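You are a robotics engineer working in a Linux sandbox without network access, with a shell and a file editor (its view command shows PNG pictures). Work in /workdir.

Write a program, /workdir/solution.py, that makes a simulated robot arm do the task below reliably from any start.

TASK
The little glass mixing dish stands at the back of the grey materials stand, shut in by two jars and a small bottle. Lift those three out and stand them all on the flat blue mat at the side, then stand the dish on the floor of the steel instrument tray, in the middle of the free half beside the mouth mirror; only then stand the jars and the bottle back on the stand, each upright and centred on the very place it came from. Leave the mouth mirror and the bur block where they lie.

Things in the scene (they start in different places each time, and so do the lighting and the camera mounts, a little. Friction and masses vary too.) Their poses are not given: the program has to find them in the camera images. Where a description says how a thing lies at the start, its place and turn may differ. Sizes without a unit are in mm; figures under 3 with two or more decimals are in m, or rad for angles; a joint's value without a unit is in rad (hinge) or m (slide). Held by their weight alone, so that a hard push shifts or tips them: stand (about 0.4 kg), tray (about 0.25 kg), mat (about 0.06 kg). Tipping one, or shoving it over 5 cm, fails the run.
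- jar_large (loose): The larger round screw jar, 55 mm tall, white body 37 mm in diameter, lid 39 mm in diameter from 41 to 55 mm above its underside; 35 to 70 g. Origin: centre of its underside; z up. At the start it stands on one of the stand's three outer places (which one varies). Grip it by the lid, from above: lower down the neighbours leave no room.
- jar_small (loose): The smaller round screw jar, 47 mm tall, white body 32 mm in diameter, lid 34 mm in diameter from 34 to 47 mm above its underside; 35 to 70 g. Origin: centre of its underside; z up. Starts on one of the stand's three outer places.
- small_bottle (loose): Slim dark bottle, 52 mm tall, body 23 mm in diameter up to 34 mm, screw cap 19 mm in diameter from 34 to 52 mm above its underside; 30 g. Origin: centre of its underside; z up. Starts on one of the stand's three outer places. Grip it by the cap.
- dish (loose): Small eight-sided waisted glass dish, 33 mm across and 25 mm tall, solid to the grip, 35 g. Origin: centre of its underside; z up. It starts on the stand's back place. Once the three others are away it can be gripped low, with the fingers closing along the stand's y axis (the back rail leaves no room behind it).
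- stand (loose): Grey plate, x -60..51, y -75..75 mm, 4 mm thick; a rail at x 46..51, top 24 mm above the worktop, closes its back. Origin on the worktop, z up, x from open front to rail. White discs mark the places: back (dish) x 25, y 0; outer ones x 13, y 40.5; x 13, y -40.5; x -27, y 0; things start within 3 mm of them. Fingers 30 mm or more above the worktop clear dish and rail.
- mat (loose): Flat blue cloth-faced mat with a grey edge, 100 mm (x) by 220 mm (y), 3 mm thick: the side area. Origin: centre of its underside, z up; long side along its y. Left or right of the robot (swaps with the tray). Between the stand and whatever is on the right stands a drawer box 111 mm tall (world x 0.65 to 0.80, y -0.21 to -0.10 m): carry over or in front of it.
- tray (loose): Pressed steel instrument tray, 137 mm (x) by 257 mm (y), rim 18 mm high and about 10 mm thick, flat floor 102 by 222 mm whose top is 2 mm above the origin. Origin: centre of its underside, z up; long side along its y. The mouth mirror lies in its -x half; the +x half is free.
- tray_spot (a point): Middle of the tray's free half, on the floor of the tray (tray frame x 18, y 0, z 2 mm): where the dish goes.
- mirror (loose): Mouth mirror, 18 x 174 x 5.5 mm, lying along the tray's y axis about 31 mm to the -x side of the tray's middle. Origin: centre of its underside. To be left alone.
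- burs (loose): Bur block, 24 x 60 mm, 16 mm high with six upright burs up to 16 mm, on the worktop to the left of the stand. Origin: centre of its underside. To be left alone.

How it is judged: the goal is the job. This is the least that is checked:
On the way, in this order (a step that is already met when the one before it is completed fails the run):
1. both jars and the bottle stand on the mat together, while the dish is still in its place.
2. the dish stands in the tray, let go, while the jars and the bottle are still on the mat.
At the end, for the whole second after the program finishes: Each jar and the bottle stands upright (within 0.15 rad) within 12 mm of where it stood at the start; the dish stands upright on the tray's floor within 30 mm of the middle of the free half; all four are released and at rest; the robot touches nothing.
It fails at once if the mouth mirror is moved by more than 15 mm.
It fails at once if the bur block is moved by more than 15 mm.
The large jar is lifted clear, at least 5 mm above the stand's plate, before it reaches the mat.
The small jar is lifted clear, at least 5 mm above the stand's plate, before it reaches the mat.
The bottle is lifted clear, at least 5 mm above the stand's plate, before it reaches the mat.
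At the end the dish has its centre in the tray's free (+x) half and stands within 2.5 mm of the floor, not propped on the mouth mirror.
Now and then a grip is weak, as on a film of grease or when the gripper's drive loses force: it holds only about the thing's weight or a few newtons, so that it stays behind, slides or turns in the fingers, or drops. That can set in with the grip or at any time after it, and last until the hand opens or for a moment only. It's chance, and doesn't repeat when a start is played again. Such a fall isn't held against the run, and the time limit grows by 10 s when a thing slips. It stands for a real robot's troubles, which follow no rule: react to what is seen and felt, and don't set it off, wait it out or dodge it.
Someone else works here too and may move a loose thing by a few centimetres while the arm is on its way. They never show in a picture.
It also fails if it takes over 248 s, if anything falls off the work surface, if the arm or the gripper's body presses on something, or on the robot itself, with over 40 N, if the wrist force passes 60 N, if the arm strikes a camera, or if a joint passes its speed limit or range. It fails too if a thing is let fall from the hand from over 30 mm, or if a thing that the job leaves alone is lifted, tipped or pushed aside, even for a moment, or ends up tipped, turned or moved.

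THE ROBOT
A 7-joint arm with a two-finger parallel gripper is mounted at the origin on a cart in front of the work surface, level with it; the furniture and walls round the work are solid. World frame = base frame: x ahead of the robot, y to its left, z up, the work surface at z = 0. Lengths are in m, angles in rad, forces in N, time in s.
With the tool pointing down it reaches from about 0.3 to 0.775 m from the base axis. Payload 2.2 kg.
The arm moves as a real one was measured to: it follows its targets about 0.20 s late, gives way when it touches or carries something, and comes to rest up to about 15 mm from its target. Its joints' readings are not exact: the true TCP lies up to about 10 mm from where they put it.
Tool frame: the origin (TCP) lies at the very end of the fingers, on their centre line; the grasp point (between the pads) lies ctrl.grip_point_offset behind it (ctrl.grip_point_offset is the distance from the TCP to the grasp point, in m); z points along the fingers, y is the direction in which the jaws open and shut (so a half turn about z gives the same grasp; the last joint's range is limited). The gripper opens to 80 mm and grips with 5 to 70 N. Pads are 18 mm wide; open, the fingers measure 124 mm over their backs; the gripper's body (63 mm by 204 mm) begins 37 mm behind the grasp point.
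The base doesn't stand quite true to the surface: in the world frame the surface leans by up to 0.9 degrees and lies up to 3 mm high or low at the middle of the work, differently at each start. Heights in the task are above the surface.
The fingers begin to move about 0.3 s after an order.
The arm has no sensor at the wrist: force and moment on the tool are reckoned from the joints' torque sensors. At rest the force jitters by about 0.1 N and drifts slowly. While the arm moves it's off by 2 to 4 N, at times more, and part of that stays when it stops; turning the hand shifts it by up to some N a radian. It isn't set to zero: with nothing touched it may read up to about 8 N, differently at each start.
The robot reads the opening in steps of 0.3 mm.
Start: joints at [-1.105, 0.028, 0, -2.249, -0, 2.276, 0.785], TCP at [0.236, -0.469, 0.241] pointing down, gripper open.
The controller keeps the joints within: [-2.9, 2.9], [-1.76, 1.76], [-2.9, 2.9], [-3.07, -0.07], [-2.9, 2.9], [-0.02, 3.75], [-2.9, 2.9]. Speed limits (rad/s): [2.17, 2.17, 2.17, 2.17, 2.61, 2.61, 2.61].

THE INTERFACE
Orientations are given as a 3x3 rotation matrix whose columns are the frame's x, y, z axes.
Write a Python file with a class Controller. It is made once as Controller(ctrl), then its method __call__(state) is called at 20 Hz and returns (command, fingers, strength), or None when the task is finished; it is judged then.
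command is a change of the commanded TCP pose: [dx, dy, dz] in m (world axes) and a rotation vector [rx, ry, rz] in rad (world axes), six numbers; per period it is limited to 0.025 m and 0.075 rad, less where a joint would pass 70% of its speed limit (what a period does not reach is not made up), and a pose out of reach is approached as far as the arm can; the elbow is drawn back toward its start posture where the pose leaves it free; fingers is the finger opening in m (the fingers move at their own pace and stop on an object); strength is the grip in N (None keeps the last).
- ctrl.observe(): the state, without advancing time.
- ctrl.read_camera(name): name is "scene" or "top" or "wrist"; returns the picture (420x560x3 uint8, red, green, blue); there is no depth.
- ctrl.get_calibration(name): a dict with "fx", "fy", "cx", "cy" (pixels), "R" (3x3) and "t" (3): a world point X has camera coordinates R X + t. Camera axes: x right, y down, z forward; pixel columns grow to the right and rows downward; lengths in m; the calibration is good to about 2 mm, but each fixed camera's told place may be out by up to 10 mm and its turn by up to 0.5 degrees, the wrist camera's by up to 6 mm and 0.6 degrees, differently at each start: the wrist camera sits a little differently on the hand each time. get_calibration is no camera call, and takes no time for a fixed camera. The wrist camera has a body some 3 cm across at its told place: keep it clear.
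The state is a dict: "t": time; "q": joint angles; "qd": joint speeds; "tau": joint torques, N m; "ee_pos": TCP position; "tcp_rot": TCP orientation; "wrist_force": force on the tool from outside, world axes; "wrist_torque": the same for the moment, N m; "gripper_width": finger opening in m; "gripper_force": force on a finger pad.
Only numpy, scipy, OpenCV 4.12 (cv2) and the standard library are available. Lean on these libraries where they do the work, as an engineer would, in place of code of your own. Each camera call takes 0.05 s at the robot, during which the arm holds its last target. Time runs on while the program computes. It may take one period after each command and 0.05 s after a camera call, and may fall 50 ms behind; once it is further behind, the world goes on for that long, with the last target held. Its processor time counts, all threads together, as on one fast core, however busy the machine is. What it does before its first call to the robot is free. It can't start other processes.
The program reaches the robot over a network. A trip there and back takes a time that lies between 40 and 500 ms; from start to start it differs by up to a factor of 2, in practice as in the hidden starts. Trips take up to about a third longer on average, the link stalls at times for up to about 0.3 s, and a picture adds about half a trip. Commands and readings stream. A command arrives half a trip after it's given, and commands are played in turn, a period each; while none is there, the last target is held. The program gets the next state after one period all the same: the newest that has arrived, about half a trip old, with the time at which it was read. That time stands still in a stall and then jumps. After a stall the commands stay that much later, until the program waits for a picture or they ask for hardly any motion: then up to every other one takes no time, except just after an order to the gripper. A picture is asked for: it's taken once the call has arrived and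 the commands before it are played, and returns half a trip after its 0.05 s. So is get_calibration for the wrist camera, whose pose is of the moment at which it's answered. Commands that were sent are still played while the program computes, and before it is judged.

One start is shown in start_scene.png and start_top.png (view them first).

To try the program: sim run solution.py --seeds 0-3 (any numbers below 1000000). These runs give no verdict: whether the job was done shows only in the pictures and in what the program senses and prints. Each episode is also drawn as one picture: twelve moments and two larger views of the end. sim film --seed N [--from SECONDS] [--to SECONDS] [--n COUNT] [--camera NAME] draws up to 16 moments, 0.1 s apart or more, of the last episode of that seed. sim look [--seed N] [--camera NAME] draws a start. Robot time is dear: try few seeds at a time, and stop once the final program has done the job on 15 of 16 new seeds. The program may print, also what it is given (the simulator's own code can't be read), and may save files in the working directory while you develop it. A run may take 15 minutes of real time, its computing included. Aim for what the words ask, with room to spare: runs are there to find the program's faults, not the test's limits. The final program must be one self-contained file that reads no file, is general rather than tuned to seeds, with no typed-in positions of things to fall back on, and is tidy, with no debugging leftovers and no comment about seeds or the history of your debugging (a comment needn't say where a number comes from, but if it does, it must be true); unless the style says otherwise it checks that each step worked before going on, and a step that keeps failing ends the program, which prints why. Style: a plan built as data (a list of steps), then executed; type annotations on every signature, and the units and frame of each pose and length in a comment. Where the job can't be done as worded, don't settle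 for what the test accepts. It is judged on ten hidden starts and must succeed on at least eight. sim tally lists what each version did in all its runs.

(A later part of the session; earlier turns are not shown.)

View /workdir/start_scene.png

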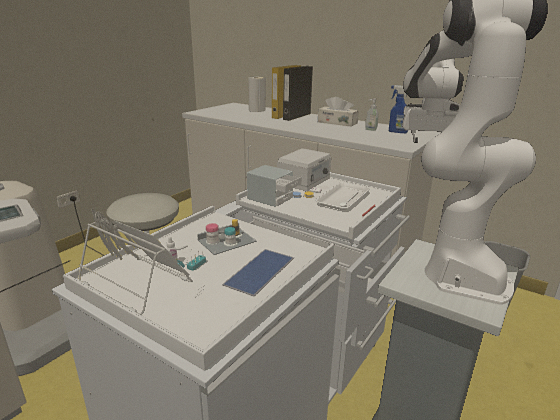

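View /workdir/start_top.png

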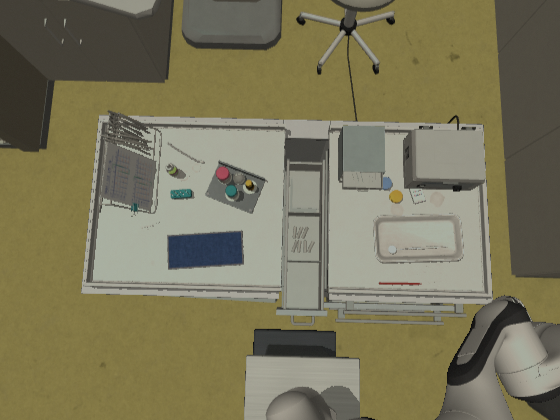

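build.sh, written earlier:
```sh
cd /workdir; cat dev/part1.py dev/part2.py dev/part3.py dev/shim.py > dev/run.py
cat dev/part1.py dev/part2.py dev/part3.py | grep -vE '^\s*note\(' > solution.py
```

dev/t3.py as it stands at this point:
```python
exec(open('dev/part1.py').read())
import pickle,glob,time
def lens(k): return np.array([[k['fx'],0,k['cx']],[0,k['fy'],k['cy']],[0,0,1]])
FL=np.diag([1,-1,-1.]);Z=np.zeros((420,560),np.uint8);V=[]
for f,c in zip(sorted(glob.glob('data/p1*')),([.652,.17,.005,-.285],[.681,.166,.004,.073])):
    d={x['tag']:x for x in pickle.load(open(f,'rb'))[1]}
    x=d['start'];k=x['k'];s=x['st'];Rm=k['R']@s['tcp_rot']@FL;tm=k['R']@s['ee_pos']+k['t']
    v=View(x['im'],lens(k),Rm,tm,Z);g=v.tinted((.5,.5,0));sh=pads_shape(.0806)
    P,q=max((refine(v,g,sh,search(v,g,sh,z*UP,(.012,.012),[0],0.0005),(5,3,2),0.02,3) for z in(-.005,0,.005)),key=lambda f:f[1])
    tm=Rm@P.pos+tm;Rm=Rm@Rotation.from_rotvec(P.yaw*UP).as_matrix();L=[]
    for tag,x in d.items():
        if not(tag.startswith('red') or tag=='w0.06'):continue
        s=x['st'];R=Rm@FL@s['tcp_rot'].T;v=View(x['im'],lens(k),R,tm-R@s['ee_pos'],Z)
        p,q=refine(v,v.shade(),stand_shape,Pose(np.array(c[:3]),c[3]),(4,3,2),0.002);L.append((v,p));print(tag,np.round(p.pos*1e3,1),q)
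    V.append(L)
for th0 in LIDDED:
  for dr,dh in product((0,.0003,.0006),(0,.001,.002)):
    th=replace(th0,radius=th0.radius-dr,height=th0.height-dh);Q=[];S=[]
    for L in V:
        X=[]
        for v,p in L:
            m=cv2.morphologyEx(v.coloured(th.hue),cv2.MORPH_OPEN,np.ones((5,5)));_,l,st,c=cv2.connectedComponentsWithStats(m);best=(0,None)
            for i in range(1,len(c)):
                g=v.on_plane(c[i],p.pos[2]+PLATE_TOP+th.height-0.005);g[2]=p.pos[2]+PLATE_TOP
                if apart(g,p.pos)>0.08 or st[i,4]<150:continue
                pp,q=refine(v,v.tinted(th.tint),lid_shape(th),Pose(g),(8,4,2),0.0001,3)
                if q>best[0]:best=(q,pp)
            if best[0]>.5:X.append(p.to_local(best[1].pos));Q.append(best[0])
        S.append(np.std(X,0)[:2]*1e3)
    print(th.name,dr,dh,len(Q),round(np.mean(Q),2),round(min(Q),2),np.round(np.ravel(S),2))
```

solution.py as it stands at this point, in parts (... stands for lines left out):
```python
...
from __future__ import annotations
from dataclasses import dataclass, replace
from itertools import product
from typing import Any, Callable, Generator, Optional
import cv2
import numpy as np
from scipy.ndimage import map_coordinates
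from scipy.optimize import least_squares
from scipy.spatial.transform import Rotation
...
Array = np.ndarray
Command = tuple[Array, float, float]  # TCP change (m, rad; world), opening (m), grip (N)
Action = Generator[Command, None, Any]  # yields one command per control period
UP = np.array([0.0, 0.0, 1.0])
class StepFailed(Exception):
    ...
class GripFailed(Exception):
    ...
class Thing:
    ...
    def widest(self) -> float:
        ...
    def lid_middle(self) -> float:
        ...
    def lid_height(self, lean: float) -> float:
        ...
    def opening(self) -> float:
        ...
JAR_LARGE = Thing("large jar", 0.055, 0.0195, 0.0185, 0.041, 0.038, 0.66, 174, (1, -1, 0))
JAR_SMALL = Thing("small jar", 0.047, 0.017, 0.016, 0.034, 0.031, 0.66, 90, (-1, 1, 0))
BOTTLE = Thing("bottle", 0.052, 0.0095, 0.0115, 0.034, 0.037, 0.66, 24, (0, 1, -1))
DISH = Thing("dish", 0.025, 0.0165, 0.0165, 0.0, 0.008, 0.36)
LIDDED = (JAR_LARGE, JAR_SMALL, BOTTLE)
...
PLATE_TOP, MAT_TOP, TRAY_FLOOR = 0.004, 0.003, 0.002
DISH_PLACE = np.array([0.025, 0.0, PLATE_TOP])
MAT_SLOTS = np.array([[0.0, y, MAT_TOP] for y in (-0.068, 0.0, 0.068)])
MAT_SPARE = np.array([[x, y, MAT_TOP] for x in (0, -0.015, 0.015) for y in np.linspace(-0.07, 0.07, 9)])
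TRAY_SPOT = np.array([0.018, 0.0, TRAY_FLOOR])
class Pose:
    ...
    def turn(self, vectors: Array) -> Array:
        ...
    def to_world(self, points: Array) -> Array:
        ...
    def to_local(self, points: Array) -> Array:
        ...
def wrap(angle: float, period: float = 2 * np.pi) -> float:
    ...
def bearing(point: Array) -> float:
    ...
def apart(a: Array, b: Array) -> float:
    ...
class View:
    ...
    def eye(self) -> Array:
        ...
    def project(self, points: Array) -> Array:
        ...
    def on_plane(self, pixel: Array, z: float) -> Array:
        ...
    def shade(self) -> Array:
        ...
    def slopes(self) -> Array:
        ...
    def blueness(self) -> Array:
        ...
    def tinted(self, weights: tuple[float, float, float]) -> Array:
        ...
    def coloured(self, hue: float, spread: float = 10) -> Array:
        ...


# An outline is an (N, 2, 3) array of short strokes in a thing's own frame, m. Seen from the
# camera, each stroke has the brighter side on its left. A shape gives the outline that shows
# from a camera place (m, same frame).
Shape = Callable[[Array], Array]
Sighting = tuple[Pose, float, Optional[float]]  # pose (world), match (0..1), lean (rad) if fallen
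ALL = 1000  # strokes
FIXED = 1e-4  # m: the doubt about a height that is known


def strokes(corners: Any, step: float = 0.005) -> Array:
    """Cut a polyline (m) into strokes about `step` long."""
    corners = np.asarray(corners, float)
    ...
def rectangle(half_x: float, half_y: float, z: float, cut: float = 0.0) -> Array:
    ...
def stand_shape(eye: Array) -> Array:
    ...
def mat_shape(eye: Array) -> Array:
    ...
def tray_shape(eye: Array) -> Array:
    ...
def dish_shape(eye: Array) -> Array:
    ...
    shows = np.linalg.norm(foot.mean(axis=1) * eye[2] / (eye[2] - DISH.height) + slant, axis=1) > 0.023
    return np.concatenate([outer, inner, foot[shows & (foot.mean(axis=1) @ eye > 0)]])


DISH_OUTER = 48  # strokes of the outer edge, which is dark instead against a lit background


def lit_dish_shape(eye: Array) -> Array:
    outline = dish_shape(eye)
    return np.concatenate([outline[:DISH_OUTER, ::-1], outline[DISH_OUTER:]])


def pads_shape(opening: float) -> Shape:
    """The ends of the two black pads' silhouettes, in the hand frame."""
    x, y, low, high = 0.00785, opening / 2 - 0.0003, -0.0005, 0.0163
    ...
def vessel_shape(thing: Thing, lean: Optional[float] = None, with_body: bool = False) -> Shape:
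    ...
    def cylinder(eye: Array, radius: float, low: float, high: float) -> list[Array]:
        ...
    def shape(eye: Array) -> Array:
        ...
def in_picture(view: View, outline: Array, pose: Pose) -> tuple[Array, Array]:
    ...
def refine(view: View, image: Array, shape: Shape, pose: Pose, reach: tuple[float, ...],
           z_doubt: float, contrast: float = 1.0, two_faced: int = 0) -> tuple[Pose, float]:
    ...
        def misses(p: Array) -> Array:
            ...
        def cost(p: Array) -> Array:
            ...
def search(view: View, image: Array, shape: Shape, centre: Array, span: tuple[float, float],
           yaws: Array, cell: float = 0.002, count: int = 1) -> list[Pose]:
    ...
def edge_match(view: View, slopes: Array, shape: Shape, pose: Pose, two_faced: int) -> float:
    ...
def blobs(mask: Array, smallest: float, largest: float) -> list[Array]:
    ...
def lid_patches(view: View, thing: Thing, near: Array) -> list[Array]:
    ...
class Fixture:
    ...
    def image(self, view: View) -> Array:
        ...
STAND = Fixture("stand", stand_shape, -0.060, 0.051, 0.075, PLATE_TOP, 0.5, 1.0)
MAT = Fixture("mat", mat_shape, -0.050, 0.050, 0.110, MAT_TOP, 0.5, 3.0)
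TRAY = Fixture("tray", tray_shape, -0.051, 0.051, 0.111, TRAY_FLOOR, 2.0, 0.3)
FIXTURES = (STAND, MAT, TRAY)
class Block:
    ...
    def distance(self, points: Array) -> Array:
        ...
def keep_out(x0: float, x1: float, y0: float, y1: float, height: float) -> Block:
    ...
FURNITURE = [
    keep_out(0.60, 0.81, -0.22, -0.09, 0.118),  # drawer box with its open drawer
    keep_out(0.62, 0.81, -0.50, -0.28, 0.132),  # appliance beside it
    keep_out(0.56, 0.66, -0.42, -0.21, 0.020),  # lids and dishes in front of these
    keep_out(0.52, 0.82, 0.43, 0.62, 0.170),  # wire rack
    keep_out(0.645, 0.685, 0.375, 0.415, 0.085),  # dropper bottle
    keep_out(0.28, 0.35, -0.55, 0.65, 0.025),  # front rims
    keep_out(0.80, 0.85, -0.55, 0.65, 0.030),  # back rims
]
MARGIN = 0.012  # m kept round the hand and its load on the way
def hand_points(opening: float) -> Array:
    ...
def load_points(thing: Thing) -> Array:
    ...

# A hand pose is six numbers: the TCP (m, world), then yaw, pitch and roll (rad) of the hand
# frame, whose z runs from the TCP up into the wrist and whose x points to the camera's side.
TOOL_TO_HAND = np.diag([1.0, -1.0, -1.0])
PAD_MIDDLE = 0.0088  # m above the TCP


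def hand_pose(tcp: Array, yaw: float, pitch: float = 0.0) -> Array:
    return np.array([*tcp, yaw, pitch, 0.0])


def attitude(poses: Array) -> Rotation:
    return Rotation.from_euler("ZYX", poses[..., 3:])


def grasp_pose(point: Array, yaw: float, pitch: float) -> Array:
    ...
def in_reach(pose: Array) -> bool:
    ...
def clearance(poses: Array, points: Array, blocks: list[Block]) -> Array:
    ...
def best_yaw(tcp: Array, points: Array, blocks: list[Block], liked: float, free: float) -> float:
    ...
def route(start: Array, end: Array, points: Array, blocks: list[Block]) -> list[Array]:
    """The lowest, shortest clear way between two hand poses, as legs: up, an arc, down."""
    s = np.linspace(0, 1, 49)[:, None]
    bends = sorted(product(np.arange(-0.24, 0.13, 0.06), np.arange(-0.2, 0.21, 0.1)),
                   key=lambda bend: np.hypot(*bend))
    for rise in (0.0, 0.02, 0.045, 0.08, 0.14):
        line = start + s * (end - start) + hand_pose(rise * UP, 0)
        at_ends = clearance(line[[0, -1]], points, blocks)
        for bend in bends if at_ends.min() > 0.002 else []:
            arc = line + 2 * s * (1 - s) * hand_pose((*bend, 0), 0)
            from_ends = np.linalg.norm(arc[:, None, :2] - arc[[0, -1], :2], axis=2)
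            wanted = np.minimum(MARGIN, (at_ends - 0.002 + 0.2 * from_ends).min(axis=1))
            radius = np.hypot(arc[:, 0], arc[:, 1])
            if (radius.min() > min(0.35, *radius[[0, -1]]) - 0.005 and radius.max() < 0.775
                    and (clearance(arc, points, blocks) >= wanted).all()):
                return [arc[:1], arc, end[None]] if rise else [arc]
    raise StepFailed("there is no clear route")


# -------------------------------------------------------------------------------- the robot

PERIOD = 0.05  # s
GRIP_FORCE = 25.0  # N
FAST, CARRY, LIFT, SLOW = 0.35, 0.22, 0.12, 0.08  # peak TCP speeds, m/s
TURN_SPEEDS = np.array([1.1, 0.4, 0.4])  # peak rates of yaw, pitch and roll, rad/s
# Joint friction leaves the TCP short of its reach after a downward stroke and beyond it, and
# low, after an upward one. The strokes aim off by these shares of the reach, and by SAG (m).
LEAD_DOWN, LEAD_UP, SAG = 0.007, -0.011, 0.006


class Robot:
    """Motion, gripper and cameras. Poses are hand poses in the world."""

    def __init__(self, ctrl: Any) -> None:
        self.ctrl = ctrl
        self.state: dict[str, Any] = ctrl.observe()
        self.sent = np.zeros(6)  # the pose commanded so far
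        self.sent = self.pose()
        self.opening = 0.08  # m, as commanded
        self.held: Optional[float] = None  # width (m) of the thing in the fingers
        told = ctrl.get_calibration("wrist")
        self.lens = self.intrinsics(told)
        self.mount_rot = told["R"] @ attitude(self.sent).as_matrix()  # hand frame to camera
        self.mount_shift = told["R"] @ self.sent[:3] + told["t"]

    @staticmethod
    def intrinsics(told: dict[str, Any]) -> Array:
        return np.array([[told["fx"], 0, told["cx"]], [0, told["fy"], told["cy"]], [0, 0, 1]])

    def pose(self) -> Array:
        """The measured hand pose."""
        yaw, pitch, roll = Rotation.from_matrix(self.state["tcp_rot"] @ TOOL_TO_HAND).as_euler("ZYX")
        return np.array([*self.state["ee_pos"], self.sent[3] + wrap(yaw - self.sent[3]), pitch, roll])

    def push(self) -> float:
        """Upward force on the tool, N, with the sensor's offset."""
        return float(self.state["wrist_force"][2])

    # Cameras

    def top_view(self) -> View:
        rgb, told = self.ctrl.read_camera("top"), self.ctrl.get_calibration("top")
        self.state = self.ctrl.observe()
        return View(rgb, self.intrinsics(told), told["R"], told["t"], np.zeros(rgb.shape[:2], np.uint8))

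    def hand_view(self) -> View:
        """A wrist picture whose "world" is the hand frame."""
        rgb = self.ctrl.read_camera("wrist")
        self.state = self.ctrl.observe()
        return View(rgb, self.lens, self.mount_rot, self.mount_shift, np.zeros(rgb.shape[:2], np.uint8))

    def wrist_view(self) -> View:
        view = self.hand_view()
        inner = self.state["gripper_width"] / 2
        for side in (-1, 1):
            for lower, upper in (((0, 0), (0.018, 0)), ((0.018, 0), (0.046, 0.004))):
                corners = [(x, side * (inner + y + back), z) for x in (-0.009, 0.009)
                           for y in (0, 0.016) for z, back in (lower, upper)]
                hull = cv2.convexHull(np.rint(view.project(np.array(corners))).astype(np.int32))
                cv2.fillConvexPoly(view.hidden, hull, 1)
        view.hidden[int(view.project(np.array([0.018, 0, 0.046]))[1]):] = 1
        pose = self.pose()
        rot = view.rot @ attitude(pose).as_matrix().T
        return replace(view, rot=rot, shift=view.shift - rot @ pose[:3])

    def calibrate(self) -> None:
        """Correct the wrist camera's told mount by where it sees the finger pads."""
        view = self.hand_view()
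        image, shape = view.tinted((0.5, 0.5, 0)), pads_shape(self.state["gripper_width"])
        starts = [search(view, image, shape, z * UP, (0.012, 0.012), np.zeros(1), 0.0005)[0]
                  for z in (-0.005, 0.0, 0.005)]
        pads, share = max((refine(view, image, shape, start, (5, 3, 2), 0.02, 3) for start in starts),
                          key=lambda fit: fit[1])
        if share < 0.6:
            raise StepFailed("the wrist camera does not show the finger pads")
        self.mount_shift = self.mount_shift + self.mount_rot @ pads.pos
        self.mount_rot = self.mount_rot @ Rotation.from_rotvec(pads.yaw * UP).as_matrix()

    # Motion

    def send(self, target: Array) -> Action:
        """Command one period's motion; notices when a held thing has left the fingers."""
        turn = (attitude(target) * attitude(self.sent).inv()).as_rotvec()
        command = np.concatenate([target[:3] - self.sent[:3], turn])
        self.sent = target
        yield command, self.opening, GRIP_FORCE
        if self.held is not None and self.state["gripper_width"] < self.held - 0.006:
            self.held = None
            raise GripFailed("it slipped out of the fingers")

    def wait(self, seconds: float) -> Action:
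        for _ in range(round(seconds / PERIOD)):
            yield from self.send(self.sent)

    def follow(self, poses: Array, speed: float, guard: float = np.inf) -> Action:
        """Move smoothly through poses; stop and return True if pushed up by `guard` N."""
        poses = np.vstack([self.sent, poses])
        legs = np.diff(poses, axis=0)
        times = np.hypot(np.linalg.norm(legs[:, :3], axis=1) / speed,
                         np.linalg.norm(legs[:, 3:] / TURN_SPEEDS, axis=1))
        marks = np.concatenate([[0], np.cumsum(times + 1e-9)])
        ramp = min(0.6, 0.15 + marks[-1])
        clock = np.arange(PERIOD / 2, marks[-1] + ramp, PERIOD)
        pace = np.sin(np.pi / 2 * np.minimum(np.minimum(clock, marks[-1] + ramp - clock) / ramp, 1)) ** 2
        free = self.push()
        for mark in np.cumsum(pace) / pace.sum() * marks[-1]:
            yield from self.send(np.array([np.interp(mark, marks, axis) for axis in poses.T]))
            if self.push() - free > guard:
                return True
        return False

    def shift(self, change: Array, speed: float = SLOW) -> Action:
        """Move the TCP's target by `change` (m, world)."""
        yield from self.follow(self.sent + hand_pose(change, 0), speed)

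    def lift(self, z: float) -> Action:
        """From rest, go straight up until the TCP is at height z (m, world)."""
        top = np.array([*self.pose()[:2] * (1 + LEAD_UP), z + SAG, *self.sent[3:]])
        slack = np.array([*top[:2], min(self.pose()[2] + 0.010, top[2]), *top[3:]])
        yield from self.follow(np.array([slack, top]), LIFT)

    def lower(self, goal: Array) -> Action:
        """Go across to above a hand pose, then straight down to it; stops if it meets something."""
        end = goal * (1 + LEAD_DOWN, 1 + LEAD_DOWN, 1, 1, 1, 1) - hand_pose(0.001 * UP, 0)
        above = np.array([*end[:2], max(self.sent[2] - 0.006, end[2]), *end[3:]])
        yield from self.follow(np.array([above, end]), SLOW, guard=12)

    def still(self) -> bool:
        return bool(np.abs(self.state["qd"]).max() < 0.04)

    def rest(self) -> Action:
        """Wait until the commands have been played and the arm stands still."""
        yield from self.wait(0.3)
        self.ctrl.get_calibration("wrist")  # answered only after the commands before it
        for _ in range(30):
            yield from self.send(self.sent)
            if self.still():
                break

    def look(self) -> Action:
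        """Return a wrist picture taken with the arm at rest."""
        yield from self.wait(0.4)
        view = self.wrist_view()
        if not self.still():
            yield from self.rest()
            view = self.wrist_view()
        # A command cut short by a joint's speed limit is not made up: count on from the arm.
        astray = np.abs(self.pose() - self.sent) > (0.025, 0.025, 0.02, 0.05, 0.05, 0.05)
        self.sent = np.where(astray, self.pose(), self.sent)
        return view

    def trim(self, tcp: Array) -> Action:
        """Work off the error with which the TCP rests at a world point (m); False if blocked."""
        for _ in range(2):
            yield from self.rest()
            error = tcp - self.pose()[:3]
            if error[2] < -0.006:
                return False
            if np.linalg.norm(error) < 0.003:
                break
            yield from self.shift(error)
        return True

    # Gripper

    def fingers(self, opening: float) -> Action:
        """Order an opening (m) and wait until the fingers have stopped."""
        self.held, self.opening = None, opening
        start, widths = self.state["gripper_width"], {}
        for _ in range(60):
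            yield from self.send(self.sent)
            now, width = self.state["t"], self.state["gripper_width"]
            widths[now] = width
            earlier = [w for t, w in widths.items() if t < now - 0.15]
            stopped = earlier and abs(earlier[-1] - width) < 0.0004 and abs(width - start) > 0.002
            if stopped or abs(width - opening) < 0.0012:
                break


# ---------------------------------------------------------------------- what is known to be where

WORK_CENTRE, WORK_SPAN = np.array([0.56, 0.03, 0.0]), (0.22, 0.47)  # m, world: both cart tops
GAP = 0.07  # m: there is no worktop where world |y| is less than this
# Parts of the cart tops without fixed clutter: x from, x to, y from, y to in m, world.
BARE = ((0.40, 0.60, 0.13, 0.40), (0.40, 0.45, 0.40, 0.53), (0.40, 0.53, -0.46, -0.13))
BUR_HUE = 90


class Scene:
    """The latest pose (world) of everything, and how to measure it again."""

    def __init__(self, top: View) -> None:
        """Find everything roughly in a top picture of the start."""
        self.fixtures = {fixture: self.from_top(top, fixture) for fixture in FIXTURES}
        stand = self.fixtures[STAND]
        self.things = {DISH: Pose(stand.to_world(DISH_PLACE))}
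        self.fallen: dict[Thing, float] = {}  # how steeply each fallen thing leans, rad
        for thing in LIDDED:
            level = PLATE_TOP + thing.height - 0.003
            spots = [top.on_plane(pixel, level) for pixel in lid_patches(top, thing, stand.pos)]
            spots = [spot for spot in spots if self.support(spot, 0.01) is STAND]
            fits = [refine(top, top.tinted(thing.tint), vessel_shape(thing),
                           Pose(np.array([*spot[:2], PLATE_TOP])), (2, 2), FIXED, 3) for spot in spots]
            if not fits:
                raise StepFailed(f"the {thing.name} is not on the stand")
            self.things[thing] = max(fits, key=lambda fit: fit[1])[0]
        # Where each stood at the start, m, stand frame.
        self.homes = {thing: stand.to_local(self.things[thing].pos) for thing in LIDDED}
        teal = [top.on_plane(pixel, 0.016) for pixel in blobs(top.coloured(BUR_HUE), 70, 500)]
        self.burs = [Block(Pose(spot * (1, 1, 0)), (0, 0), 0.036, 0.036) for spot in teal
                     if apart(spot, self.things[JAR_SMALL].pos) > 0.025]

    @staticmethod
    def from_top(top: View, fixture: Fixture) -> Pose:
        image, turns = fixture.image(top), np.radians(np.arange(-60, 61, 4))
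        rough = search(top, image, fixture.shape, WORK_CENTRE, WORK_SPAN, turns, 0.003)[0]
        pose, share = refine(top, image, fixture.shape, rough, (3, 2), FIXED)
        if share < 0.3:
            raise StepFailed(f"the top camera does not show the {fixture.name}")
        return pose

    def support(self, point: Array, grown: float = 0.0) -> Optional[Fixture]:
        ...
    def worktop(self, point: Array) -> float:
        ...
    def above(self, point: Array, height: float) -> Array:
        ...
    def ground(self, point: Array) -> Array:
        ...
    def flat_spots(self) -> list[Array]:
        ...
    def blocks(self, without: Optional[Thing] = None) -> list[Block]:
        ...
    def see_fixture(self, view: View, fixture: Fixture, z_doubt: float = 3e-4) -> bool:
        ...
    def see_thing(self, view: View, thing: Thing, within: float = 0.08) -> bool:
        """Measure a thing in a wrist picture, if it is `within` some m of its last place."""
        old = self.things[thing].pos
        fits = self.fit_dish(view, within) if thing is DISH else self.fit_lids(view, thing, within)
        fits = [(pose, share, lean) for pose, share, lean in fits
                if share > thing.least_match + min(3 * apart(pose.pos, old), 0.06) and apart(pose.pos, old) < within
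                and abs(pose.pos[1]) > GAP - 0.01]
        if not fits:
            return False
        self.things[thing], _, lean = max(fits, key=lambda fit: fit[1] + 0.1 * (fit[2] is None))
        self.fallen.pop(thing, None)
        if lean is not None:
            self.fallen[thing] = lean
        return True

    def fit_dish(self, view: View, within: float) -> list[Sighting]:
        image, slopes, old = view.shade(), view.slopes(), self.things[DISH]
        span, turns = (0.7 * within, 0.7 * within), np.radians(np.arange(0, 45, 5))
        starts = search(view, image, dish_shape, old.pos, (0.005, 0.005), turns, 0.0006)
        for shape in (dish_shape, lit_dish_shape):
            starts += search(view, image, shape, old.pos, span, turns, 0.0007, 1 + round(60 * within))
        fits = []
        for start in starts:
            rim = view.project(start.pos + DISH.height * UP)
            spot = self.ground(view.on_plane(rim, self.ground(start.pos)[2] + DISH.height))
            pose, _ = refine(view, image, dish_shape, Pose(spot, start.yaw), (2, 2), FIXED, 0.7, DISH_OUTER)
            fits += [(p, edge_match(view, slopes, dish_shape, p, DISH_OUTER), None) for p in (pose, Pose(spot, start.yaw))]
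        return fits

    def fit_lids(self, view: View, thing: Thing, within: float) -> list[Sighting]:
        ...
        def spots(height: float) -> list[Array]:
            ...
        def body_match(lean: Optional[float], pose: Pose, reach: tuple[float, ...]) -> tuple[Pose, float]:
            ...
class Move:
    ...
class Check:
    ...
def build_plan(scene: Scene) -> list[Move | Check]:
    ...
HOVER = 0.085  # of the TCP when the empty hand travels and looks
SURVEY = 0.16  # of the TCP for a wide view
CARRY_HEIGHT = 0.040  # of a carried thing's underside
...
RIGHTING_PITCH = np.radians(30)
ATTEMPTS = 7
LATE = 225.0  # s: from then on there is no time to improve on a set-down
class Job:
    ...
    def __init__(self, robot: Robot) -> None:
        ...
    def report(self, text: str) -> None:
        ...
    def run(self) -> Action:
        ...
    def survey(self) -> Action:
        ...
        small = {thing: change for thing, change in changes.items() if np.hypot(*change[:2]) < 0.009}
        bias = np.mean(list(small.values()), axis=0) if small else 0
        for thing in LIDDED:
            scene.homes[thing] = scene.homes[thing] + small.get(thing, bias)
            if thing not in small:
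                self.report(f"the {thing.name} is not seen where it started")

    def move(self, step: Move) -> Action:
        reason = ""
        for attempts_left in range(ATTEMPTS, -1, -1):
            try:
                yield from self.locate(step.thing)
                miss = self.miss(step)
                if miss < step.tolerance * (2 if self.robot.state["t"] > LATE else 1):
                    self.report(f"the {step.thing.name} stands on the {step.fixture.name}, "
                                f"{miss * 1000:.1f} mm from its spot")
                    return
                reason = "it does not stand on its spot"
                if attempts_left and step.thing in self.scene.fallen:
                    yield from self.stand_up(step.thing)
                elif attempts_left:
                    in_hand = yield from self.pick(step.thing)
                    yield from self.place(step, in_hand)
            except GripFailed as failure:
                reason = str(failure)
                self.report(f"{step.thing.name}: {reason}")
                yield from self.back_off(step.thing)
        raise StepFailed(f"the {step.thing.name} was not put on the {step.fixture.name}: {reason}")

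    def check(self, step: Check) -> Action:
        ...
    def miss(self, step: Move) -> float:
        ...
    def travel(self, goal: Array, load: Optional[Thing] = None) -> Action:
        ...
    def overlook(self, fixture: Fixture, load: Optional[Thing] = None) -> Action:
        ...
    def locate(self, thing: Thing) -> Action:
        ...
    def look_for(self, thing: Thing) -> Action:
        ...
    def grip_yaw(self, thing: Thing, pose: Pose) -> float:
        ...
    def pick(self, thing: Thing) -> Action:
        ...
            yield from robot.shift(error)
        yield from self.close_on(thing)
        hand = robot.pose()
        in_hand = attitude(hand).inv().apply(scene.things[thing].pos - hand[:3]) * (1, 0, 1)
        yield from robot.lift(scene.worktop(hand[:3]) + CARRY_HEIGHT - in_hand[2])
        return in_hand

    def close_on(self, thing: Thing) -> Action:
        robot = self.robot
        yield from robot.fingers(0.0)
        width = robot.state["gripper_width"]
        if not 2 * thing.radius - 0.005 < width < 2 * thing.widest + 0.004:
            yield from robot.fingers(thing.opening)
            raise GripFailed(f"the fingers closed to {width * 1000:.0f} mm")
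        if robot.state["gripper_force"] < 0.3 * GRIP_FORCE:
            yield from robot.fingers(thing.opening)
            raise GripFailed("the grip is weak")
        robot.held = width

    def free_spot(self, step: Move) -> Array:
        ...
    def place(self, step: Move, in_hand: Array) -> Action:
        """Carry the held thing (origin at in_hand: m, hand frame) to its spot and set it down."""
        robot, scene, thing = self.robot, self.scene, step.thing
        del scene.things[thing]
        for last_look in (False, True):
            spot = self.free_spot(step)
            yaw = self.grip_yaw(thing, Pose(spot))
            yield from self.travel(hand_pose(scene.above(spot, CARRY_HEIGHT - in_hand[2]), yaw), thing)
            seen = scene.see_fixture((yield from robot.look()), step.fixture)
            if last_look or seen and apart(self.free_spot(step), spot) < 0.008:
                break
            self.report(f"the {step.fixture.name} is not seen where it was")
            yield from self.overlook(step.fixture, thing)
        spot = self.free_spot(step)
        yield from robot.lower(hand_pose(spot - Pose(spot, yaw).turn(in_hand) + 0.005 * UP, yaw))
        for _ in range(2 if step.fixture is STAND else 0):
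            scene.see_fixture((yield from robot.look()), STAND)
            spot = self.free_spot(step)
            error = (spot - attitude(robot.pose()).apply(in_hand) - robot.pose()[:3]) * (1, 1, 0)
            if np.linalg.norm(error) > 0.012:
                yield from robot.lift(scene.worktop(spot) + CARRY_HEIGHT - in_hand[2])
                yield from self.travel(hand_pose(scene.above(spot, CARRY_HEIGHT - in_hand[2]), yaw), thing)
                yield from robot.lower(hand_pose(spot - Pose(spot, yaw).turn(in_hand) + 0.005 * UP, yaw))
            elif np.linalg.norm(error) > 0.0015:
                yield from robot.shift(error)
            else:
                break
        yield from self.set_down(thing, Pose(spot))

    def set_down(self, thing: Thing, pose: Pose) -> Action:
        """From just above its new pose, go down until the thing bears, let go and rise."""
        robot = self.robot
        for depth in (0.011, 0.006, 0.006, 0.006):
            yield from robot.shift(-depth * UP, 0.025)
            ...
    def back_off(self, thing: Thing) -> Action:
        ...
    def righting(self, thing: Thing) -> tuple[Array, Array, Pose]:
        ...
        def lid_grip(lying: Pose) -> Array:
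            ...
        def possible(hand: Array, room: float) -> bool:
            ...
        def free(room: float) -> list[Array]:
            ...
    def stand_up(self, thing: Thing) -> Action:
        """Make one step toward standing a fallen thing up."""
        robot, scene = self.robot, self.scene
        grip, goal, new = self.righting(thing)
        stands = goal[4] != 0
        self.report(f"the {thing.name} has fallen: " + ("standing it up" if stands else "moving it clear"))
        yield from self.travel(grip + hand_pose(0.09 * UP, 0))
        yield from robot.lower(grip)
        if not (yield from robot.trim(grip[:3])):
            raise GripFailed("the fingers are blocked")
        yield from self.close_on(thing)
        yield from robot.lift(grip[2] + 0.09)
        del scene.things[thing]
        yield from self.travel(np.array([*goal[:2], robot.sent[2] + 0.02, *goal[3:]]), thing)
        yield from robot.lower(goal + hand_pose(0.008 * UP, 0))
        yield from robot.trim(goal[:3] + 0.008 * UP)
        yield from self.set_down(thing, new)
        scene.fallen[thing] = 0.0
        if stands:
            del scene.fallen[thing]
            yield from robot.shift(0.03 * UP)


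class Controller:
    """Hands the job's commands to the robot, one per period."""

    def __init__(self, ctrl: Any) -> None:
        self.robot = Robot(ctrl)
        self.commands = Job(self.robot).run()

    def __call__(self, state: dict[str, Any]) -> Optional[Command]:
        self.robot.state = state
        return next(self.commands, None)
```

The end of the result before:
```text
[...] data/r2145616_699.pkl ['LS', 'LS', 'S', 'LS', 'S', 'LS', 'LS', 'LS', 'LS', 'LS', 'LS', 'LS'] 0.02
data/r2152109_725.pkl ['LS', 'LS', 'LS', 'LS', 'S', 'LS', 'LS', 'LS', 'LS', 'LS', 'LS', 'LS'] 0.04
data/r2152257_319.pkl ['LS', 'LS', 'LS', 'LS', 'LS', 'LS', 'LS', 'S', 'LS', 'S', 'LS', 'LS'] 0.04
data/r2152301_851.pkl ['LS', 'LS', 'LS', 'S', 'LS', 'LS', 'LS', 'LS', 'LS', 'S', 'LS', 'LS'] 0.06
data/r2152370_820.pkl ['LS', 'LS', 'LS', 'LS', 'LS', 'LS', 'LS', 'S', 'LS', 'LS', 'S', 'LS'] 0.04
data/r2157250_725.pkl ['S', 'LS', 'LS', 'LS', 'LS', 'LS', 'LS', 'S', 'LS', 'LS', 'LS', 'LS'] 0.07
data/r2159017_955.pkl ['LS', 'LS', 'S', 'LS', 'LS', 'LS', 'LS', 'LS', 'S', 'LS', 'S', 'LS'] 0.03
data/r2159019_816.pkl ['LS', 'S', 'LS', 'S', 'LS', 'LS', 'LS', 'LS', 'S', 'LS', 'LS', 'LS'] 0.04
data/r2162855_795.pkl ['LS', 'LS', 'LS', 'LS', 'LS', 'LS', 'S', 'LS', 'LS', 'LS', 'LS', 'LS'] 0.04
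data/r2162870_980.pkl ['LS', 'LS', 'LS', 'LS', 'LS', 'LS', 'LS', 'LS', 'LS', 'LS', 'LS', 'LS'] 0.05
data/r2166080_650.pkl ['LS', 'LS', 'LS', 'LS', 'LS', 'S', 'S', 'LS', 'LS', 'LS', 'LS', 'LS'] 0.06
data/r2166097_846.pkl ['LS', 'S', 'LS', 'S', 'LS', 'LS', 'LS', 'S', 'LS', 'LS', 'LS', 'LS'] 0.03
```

```bash
cd /workdir && sed -i 's/^ATTEMPTS = 5/ATTEMPTS = 7/' dev/part3.py && sh dev/build.sh && wc solution.py && awk 'length>105{print NR": "length": "$0}' solution.py; python3 -m pyflakes solution.py; python3 - <<'E'
import ast
t=ast.parse(open('/workdir/solution.py').read())
for n in ast.walk(t):
    if isinstance(n,ast.FunctionDef):
        if n.returns is None or any(a.annotation is None and a.arg!='self' for a in n.args.args):print('unannotated',n.name)
src=open('/workdir/solution.py').read()
import re
names={n.name for n in ast.walk(t) if isinstance(n,(ast.FunctionDef,ast.ClassDef))}|{x.id for n in t.body if isinstance(n,ast.Assign) for tt in n.targets for x in ast.walk(tt) if isinstance(x,ast.Name)}
print([n for n in names if len(re.findall(r'\b'+n+r'\b',src))<2])
E
```

```text
 1239  7472 61474 solution.py
190: 109:     return np.concatenate([strokes([(*a, z), (*b, z)], np.hypot(*np.subtract(a, b)) / 30) for a, b in sides])
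363: 106:     return [Pose(np.array([*(corner + (peak[::-1] + margin) * cell), centre[2]]), yaws[turn[tuple(peak)]])
798: 109:         fixed = [replace(block, pose=Pose(self.above(block.pose.pos, 0))) for block in FURNITURE + self.burs]
801: 108:                 + [Block(pose, (0, 0), thing.height, thing.height if thing in self.fallen else thing.widest)
827: 116:                 if share > thing.least_match + min(3 * apart(pose.pos, old), 0.06) and apart(pose.pos, old) < within
847: 108:             pose, _ = refine(view, image, dish_shape, Pose(spot, start.yaw), (2, 2), FIXED, 0.7, DISH_OUTER)
848: 123:             fits += [(p, edge_match(view, slopes, dish_shape, p, DISH_OUTER), None) for p in (pose, Pose(spot, start.yaw))]
862: 106:         def body_match(lean: Optional[float], pose: Pose, reach: tuple[float, ...]) -> tuple[Pose, float]:
1037: 110:             if np.linalg.norm(goal[:3] - robot.sent[:3]) > 0.02 or abs(goal[3:] - robot.sent[3:]).max() > 0.2:
1111: 110:         room = np.min([block.distance(spots + 0.005 * UP) for block in self.scene.blocks(step.thing)], axis=0)
1135: 107:                 yield from self.travel(hand_pose(scene.above(spot, CARRY_HEIGHT - in_hand[2]), yaw), thing)
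1198: 106:             middle = (thing.lid_height(lean) + 0.002) * UP - (thing.lid_middle - thing.height / 2) * along
1200: 110:             for room, spot, turn in product((0.015, 0.008), free(thing.height), np.radians((90, 45, 0, -30))):
1202: 108:                 goal = grasp_pose(laid.to_world(middle), wrap(laid.yaw + grip[3] - pose.yaw - 0.7) + 0.7, 0)
1212: 107:         self.report(f"the {thing.name} has fallen: " + ("standing it up" if stands else "moving it clear"))
['__call__', 'Controller']
```

```bash
cd /workdir && python3 - <<'E'
def sub(f,a,b):
    s=open(f).read();assert s.count(a)==1,(f,a,s.count(a));open(f,'w').write(s.replace(a,b))
f='dev/part1.py'
sub(f,'''    return np.concatenate([strokes([(*a, z), (*b, z)], np.hypot(*np.subtract(a, b)) / 30) for a, b in sides])''',
'''    return np.concatenate([strokes([(*a, z), (*b, z)], np.hypot(*np.subtract(a, b)) / 30)
                           for a, b in sides])''')
sub(f,'''    return [Pose(np.array([*(corner + (peak[::-1] + margin) * cell), centre[2]]), yaws[turn[tuple(peak)]])
            for peak in peaks]''','''    places = corner + (peaks[:, ::-1] + margin) * cell
    return [Pose(np.array([*place, centre[2]]), yaws[turn[tuple(peak)]])
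            for place, peak in zip(places, peaks)]''')
sub(f,'''def lit_dish_shape(eye: Array) -> Array:
''','''def lit_dish_shape(eye: Array) -> Array:
    """The dish against a background that is brighter than its rim."""
''')
sub(f,'''ALL = 1000  # strokes''','''ALL = 1000  # more strokes than any outline has''')
f='dev/part3.py'
sub(f,'''        fixed = [replace(block, pose=Pose(self.above(block.pose.pos, 0))) for block in FURNITURE + self.burs]
        return (fixed + [Block(Pose(base.to_world(np.array([x, y, 0])), base.yaw), half, height)
                         for base, x, y, half, height in parts]
                + [Block(pose, (0, 0), thing.height, thing.height if thing in self.fallen else thing.widest)
                   for thing, pose in self.things.items() if thing is not without])
''','''        blocks = [Block(Pose(base.to_world(np.array([x, y, 0])), base.yaw), half, height)
                  for base, x, y, half, height in parts]
        for block in FURNITURE + self.burs:
            blocks.append(replace(block, pose=Pose(self.above(block.pose.pos, 0))))
        for thing, pose in self.things.items():
            if thing is not without:
                radius = thing.height if thing in self.fallen else thing.widest
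                blocks.append(Block(pose, (0, 0), thing.height, radius))
        return blocks
''')
sub(f,'''                if share > thing.least_match + min(3 * apart(pose.pos, old), 0.06) and apart(pose.pos, old) < within
                and abs(pose.pos[1]) > GAP - 0.01]''','''                if apart(pose.pos, old) < within and abs(pose.pos[1]) > GAP - 0.01
                and share > thing.least_match + min(3 * apart(pose.pos, old), 0.06)]''')
sub(f,'''        self.things[thing], _, lean = max(''','''        # In doubt, it is more likely to stand than to lie.
        self.things[thing], _, lean = max(''')
sub(f,'''            pose, _ = refine(view, image, dish_shape, Pose(spot, start.yaw), (2, 2), FIXED, 0.7, DISH_OUTER)
            fits += [(p, edge_match(view, slopes, dish_shape, p, DISH_OUTER), None) for p in (pose, Pose(spot, start.yaw))]
''','''            rough = Pose(spot, start.yaw)
            fine, _ = refine(view, image, dish_shape, rough, (2, 2), FIXED, 0.7, DISH_OUTER)
            fits += [(pose, edge_match(view, slopes, dish_shape, pose, DISH_OUTER), None)
                     for pose in (fine, rough)]
''')
sub(f,'''    def fit_dish(self, view: View, within: float) -> list[Sighting]:
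''','''    def fit_dish(self, view: View, within: float) -> list[Sighting]:
        """Try the dish's outline at the likeliest places `within` some m of its last one."""
''')
sub(f,'''    def from_top(top: View, fixture: Fixture) -> Pose:
''','''    def from_top(top: View, fixture: Fixture) -> Pose:
        """A fixture's pose (world), searched for over both cart tops."""
''')
sub(f,'''        def body_match(lean: Optional[float], pose: Pose, reach: tuple[float, ...]) -> tuple[Pose, float]:''',
'''        def body_match(lean: Optional[float], pose: Pose,
                       reach: tuple[float, ...]) -> tuple[Pose, float]:''')
sub(f,'''            if np.linalg.norm(goal[:3] - robot.sent[:3]) > 0.02 or abs(goal[3:] - robot.sent[3:]).max() > 0.2:
''','''            way = goal - robot.sent
            if np.linalg.norm(way[:3]) > 0.02 or np.abs(way[3:]).max() > 0.2:
''')
sub(f,'''        room = np.min([block.distance(spots + 0.005 * UP) for block in self.scene.blocks(step.thing)], axis=0)
''','''        blocks = self.scene.blocks(step.thing)
        room = np.min([block.distance(spots + 0.005 * UP) for block in blocks], axis=0)
''')
s=open(f).read()
a=s.index('        del scene.things[thing]\n        for last_look');b=s.index('        yield from self.set_down(thing, Pose(spot))')
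s=s[:a]+'''        del scene.things[thing]
        height = CARRY_HEIGHT - in_hand[2]  # of the TCP above the worktop, m

        def just_above(spot: Array, yaw: float) -> Array:
            return hand_pose(spot - Pose(spot, yaw).turn(in_hand) + 0.005 * UP, yaw)

        for last_look in (False, True):
            spot = self.free_spot(step)
            yaw = self.grip_yaw(thing, Pose(spot))
            yield from self.travel(hand_pose(scene.above(spot, height), yaw), thing)
            seen = scene.see_fixture((yield from robot.look()), step.fixture)
            if last_look or (seen and apart(self.free_spot(step), spot) < 0.008):
                break
            self.report(f"the {step.fixture.name} is not seen where it was")
            yield from self.overlook(step.fixture, thing)
        spot = self.free_spot(step)
        yield from robot.lower(just_above(spot, yaw))
        for _ in range(2 if step.fixture is STAND else 0):  # only there does every mm count
            scene.see_fixture((yield from robot.look()), STAND)
            spot = self.free_spot(step)
            error = (spot - attitude(robot.pose()).apply(in_hand) - robot.pose()[:3]) * (1, 1, 0)
            note("low", -error)
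            if np.linalg.norm(error) > 0.012:
                yield from robot.lift(scene.worktop(spot) + height)
                yield from self.travel(hand_pose(scene.above(spot, height), yaw), thing)
                yield from robot.lower(just_above(spot, yaw))
            elif np.linalg.norm(error) > 0.0015:
                yield from robot.shift(error)
            else:
                break
'''+s[b:]
open(f,'w').write(s)
sub(f,'''            middle = (thing.lid_height(lean) + 0.002) * UP - (thing.lid_middle - thing.height / 2) * along
''','''            lid = (thing.lid_height(lean) + 0.002) * UP  # m, in the fallen thing's frame
            middle = lid - (thing.lid_middle - thing.height / 2) * along
''')
sub(f,'''            for room, spot, turn in product((0.015, 0.008), free(thing.height), np.radians((90, 45, 0, -30))):''',
'''            for room, spot, turn in product((0.015, 0.008), free(thing.height),
                                            np.radians((90, 45, 0, -30))):''')
sub(f,'''                goal = grasp_pose(laid.to_world(middle), wrap(laid.yaw + grip[3] - pose.yaw - 0.7) + 0.7, 0)
''','''                yaw = wrap(laid.yaw + grip[3] - pose.yaw - 0.7) + 0.7  # in the last joint's range
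                goal = grasp_pose(laid.to_world(middle), yaw, 0)
''')
sub(f,'''        self.report(f"the {thing.name} has fallen: " + ("standing it up" if stands else "moving it clear"))''',
'''        self.report(f"{'standing up' if stands else 'moving'} the fallen {thing.name}")''')
sub(f,'''    def move(self, step: Move) -> Action:
''','''    def move(self, step: Move) -> Action:
        """Look at the thing and act on it, until it is seen to stand on its spot."""
''')
sub(f,'''    def close_on(self, thing: Thing) -> Action:
''','''    def close_on(self, thing: Thing) -> Action:
        """Grip, and check the fingers' width and force."""
''')
sub('dev/part2.py','''    def wrist_view(self) -> View:
''','''    def wrist_view(self) -> View:
        """A wrist picture placed in the world, with the hand's own pixels masked."""
''')
sub('dev/part2.py','''def hand_pose(tcp: Array, yaw: float, pitch: float = 0.0) -> Array:
''','''def hand_pose(tcp: Array, yaw: float, pitch: float = 0.0) -> Array:
    """TCP in m, angles in rad, world."""
''')
E
sh dev/build.sh; python3 -m py_compile solution.py && awk 'length>104{print NR": "length}' solution.py; grep -n "note\|seed" solution.py; sim run solution.py --seeds 100-103
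```

```text
646: 105
963:        """Find everything, and note where the jars and the bottle stand."""
seed 100: ran (157.58 s, 5.51 s of it while the program computed)
  peaks (forces smoothed over 0.04 s; joint_speed as a share of its limit): {'wrist_N': 5.19, 'joint_speed': 0.45}
  printed:
     29.1 s  the large jar stands on the mat, 3.4 mm from its spot
     47.7 s  the bottle stands on the mat, 5.8 mm from its spot
     66.7 s  the small jar stands on the mat, 1.6 mm from its spot
     87.2 s  the dish stands on the tray, 3.8 mm from its spot
    111.7 s  the small jar stands on the stand, 2.3 mm from its spot
    130.7 s  the bottle stands on the stand, 3.4 mm from its spot
    151.4 s  the large jar stands on the stand, 3.0 mm from its spot
    155.9 s  done
seed 101: ran (155.07 s, 6.3 s of it while the program computed)
  peaks (forces smoothed over 0.04 s; joint_speed as a share of its limit): {'wrist_N': 7.41, 'joint_speed': 0.44}
  printed:
     29.7 s  the large jar stands on the mat, 5.3 mm from its spot
     47.5 s  the small jar stands on the mat, 4.4 mm from its spot
     65.1 s  the bottle stands on the mat, 2.8 mm from its spot
     86.4 s  the dish stands on the tray, 4.4 mm from its spot
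    107.1 s  the bottle stands on the stand, 4.3 mm from its spot
    126.0 s  the small jar stands on the stand, 1.4 mm from its spot
    146.4 s  the large jar stands on the stand, 2.6 mm from its spot
    153.3 s  done
seed 102: ran (133.46 s, 10.43 s of it while the program computed)
  peaks (forces smoothed over 0.04 s; joint_speed as a share of its limit): {'wrist_N': 19.1, 'joint_speed': 0.48}; upsets: ['mat was moved 26 mm at 9.1 s']
  printed:
     28.2 s  the bottle stands on the mat, 3.4 mm from its spot
     42.8 s  the small jar stands on the mat, 3.6 mm from its spot
     58.5 s  the large jar stands on the mat, 4.5 mm from its spot
     74.8 s  the tray is not seen where it was
     90.5 s  looking for the dish
     96.9 s  looking for the dish
    104.5 s  looking for the dish
    112.2 s  looking for the dish
    119.9 s  looking for the dish
    127.7 s  looking for the dish
    131.2 s  gave up: the dish could not be measured
seed 103: ran (163.26 s, 6.08 s of it while the program computed)
  peaks (forces smoothed over 0.04 s; joint_speed as a share of its limit): {'wrist_N': 5.06, 'joint_speed': 0.34}; upsets: ['mat was moved 18 mm at 3.4 s']
  printed:
     27.3 s  the large jar stands on the mat, 4.1 mm from its spot
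     46.4 s  the small jar stands on the mat, 2.2 mm from its spot
     64.2 s  the bottle stands on the mat, 1.2 mm from its spot
     76.6 s  dish: the grip is weak
     93.8 s  the dish stands on the tray, 2.2 mm from its spot
    115.6 s  the bottle stands on the stand, 4.3 mm from its spot
    136.2 s  the small jar stands on the stand, 0.8 mm from its spot
    156.7 s  the large jar stands on the stand, 2.5 mm from its spot
    161.4 s  done
seed 100 drawn, picture: /workdir/pics/film_23_100.png
seed 101 drawn, picture: /workdir/pics/film_23_101.png
seed 102 drawn, picture: /workdir/pics/film_23_102.png
seed 103 drawn, picture: /workdir/pics/film_23_103.png
4 run
```

View /workdir/pics/film_23_102.png

```bash
cd /workdir && sim film --seed 102 --from 68 --to 92 --n 16 --camera wrist; sim tally | tail -3
```

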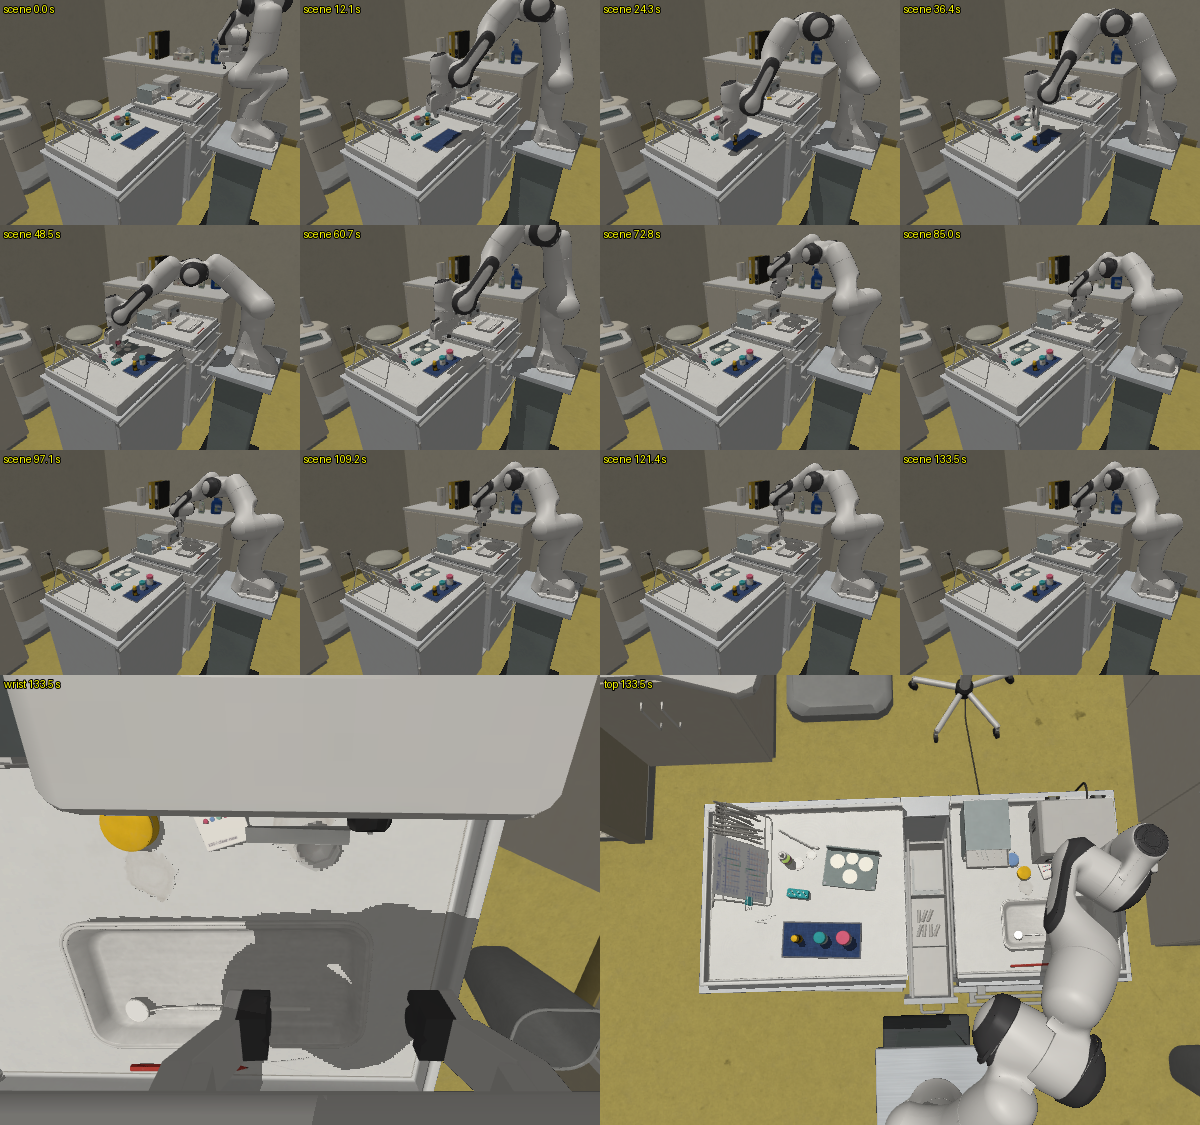

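```text
picture: /workdir/pics/part_3_102.png
version 9, dev/drop.py: 2 runs, on seeds 15-16; peak wrist force 18 N, highest fall 8 mm, largest shift of a thing to be left alone 706 mm
version 10, dev/drop.py: 2 runs, on seeds 16-17; peak wrist force 19 N, highest fall 8 mm, largest shift of a thing to be left alone 542 mm
version 11, solution.py as it stands: 4 runs, on seeds 100-103; peak wrist force 19 N, highest fall 6 mm, largest shift of a thing to be left alone 240 mm
```

View /workdir/pics/part_3_102.png

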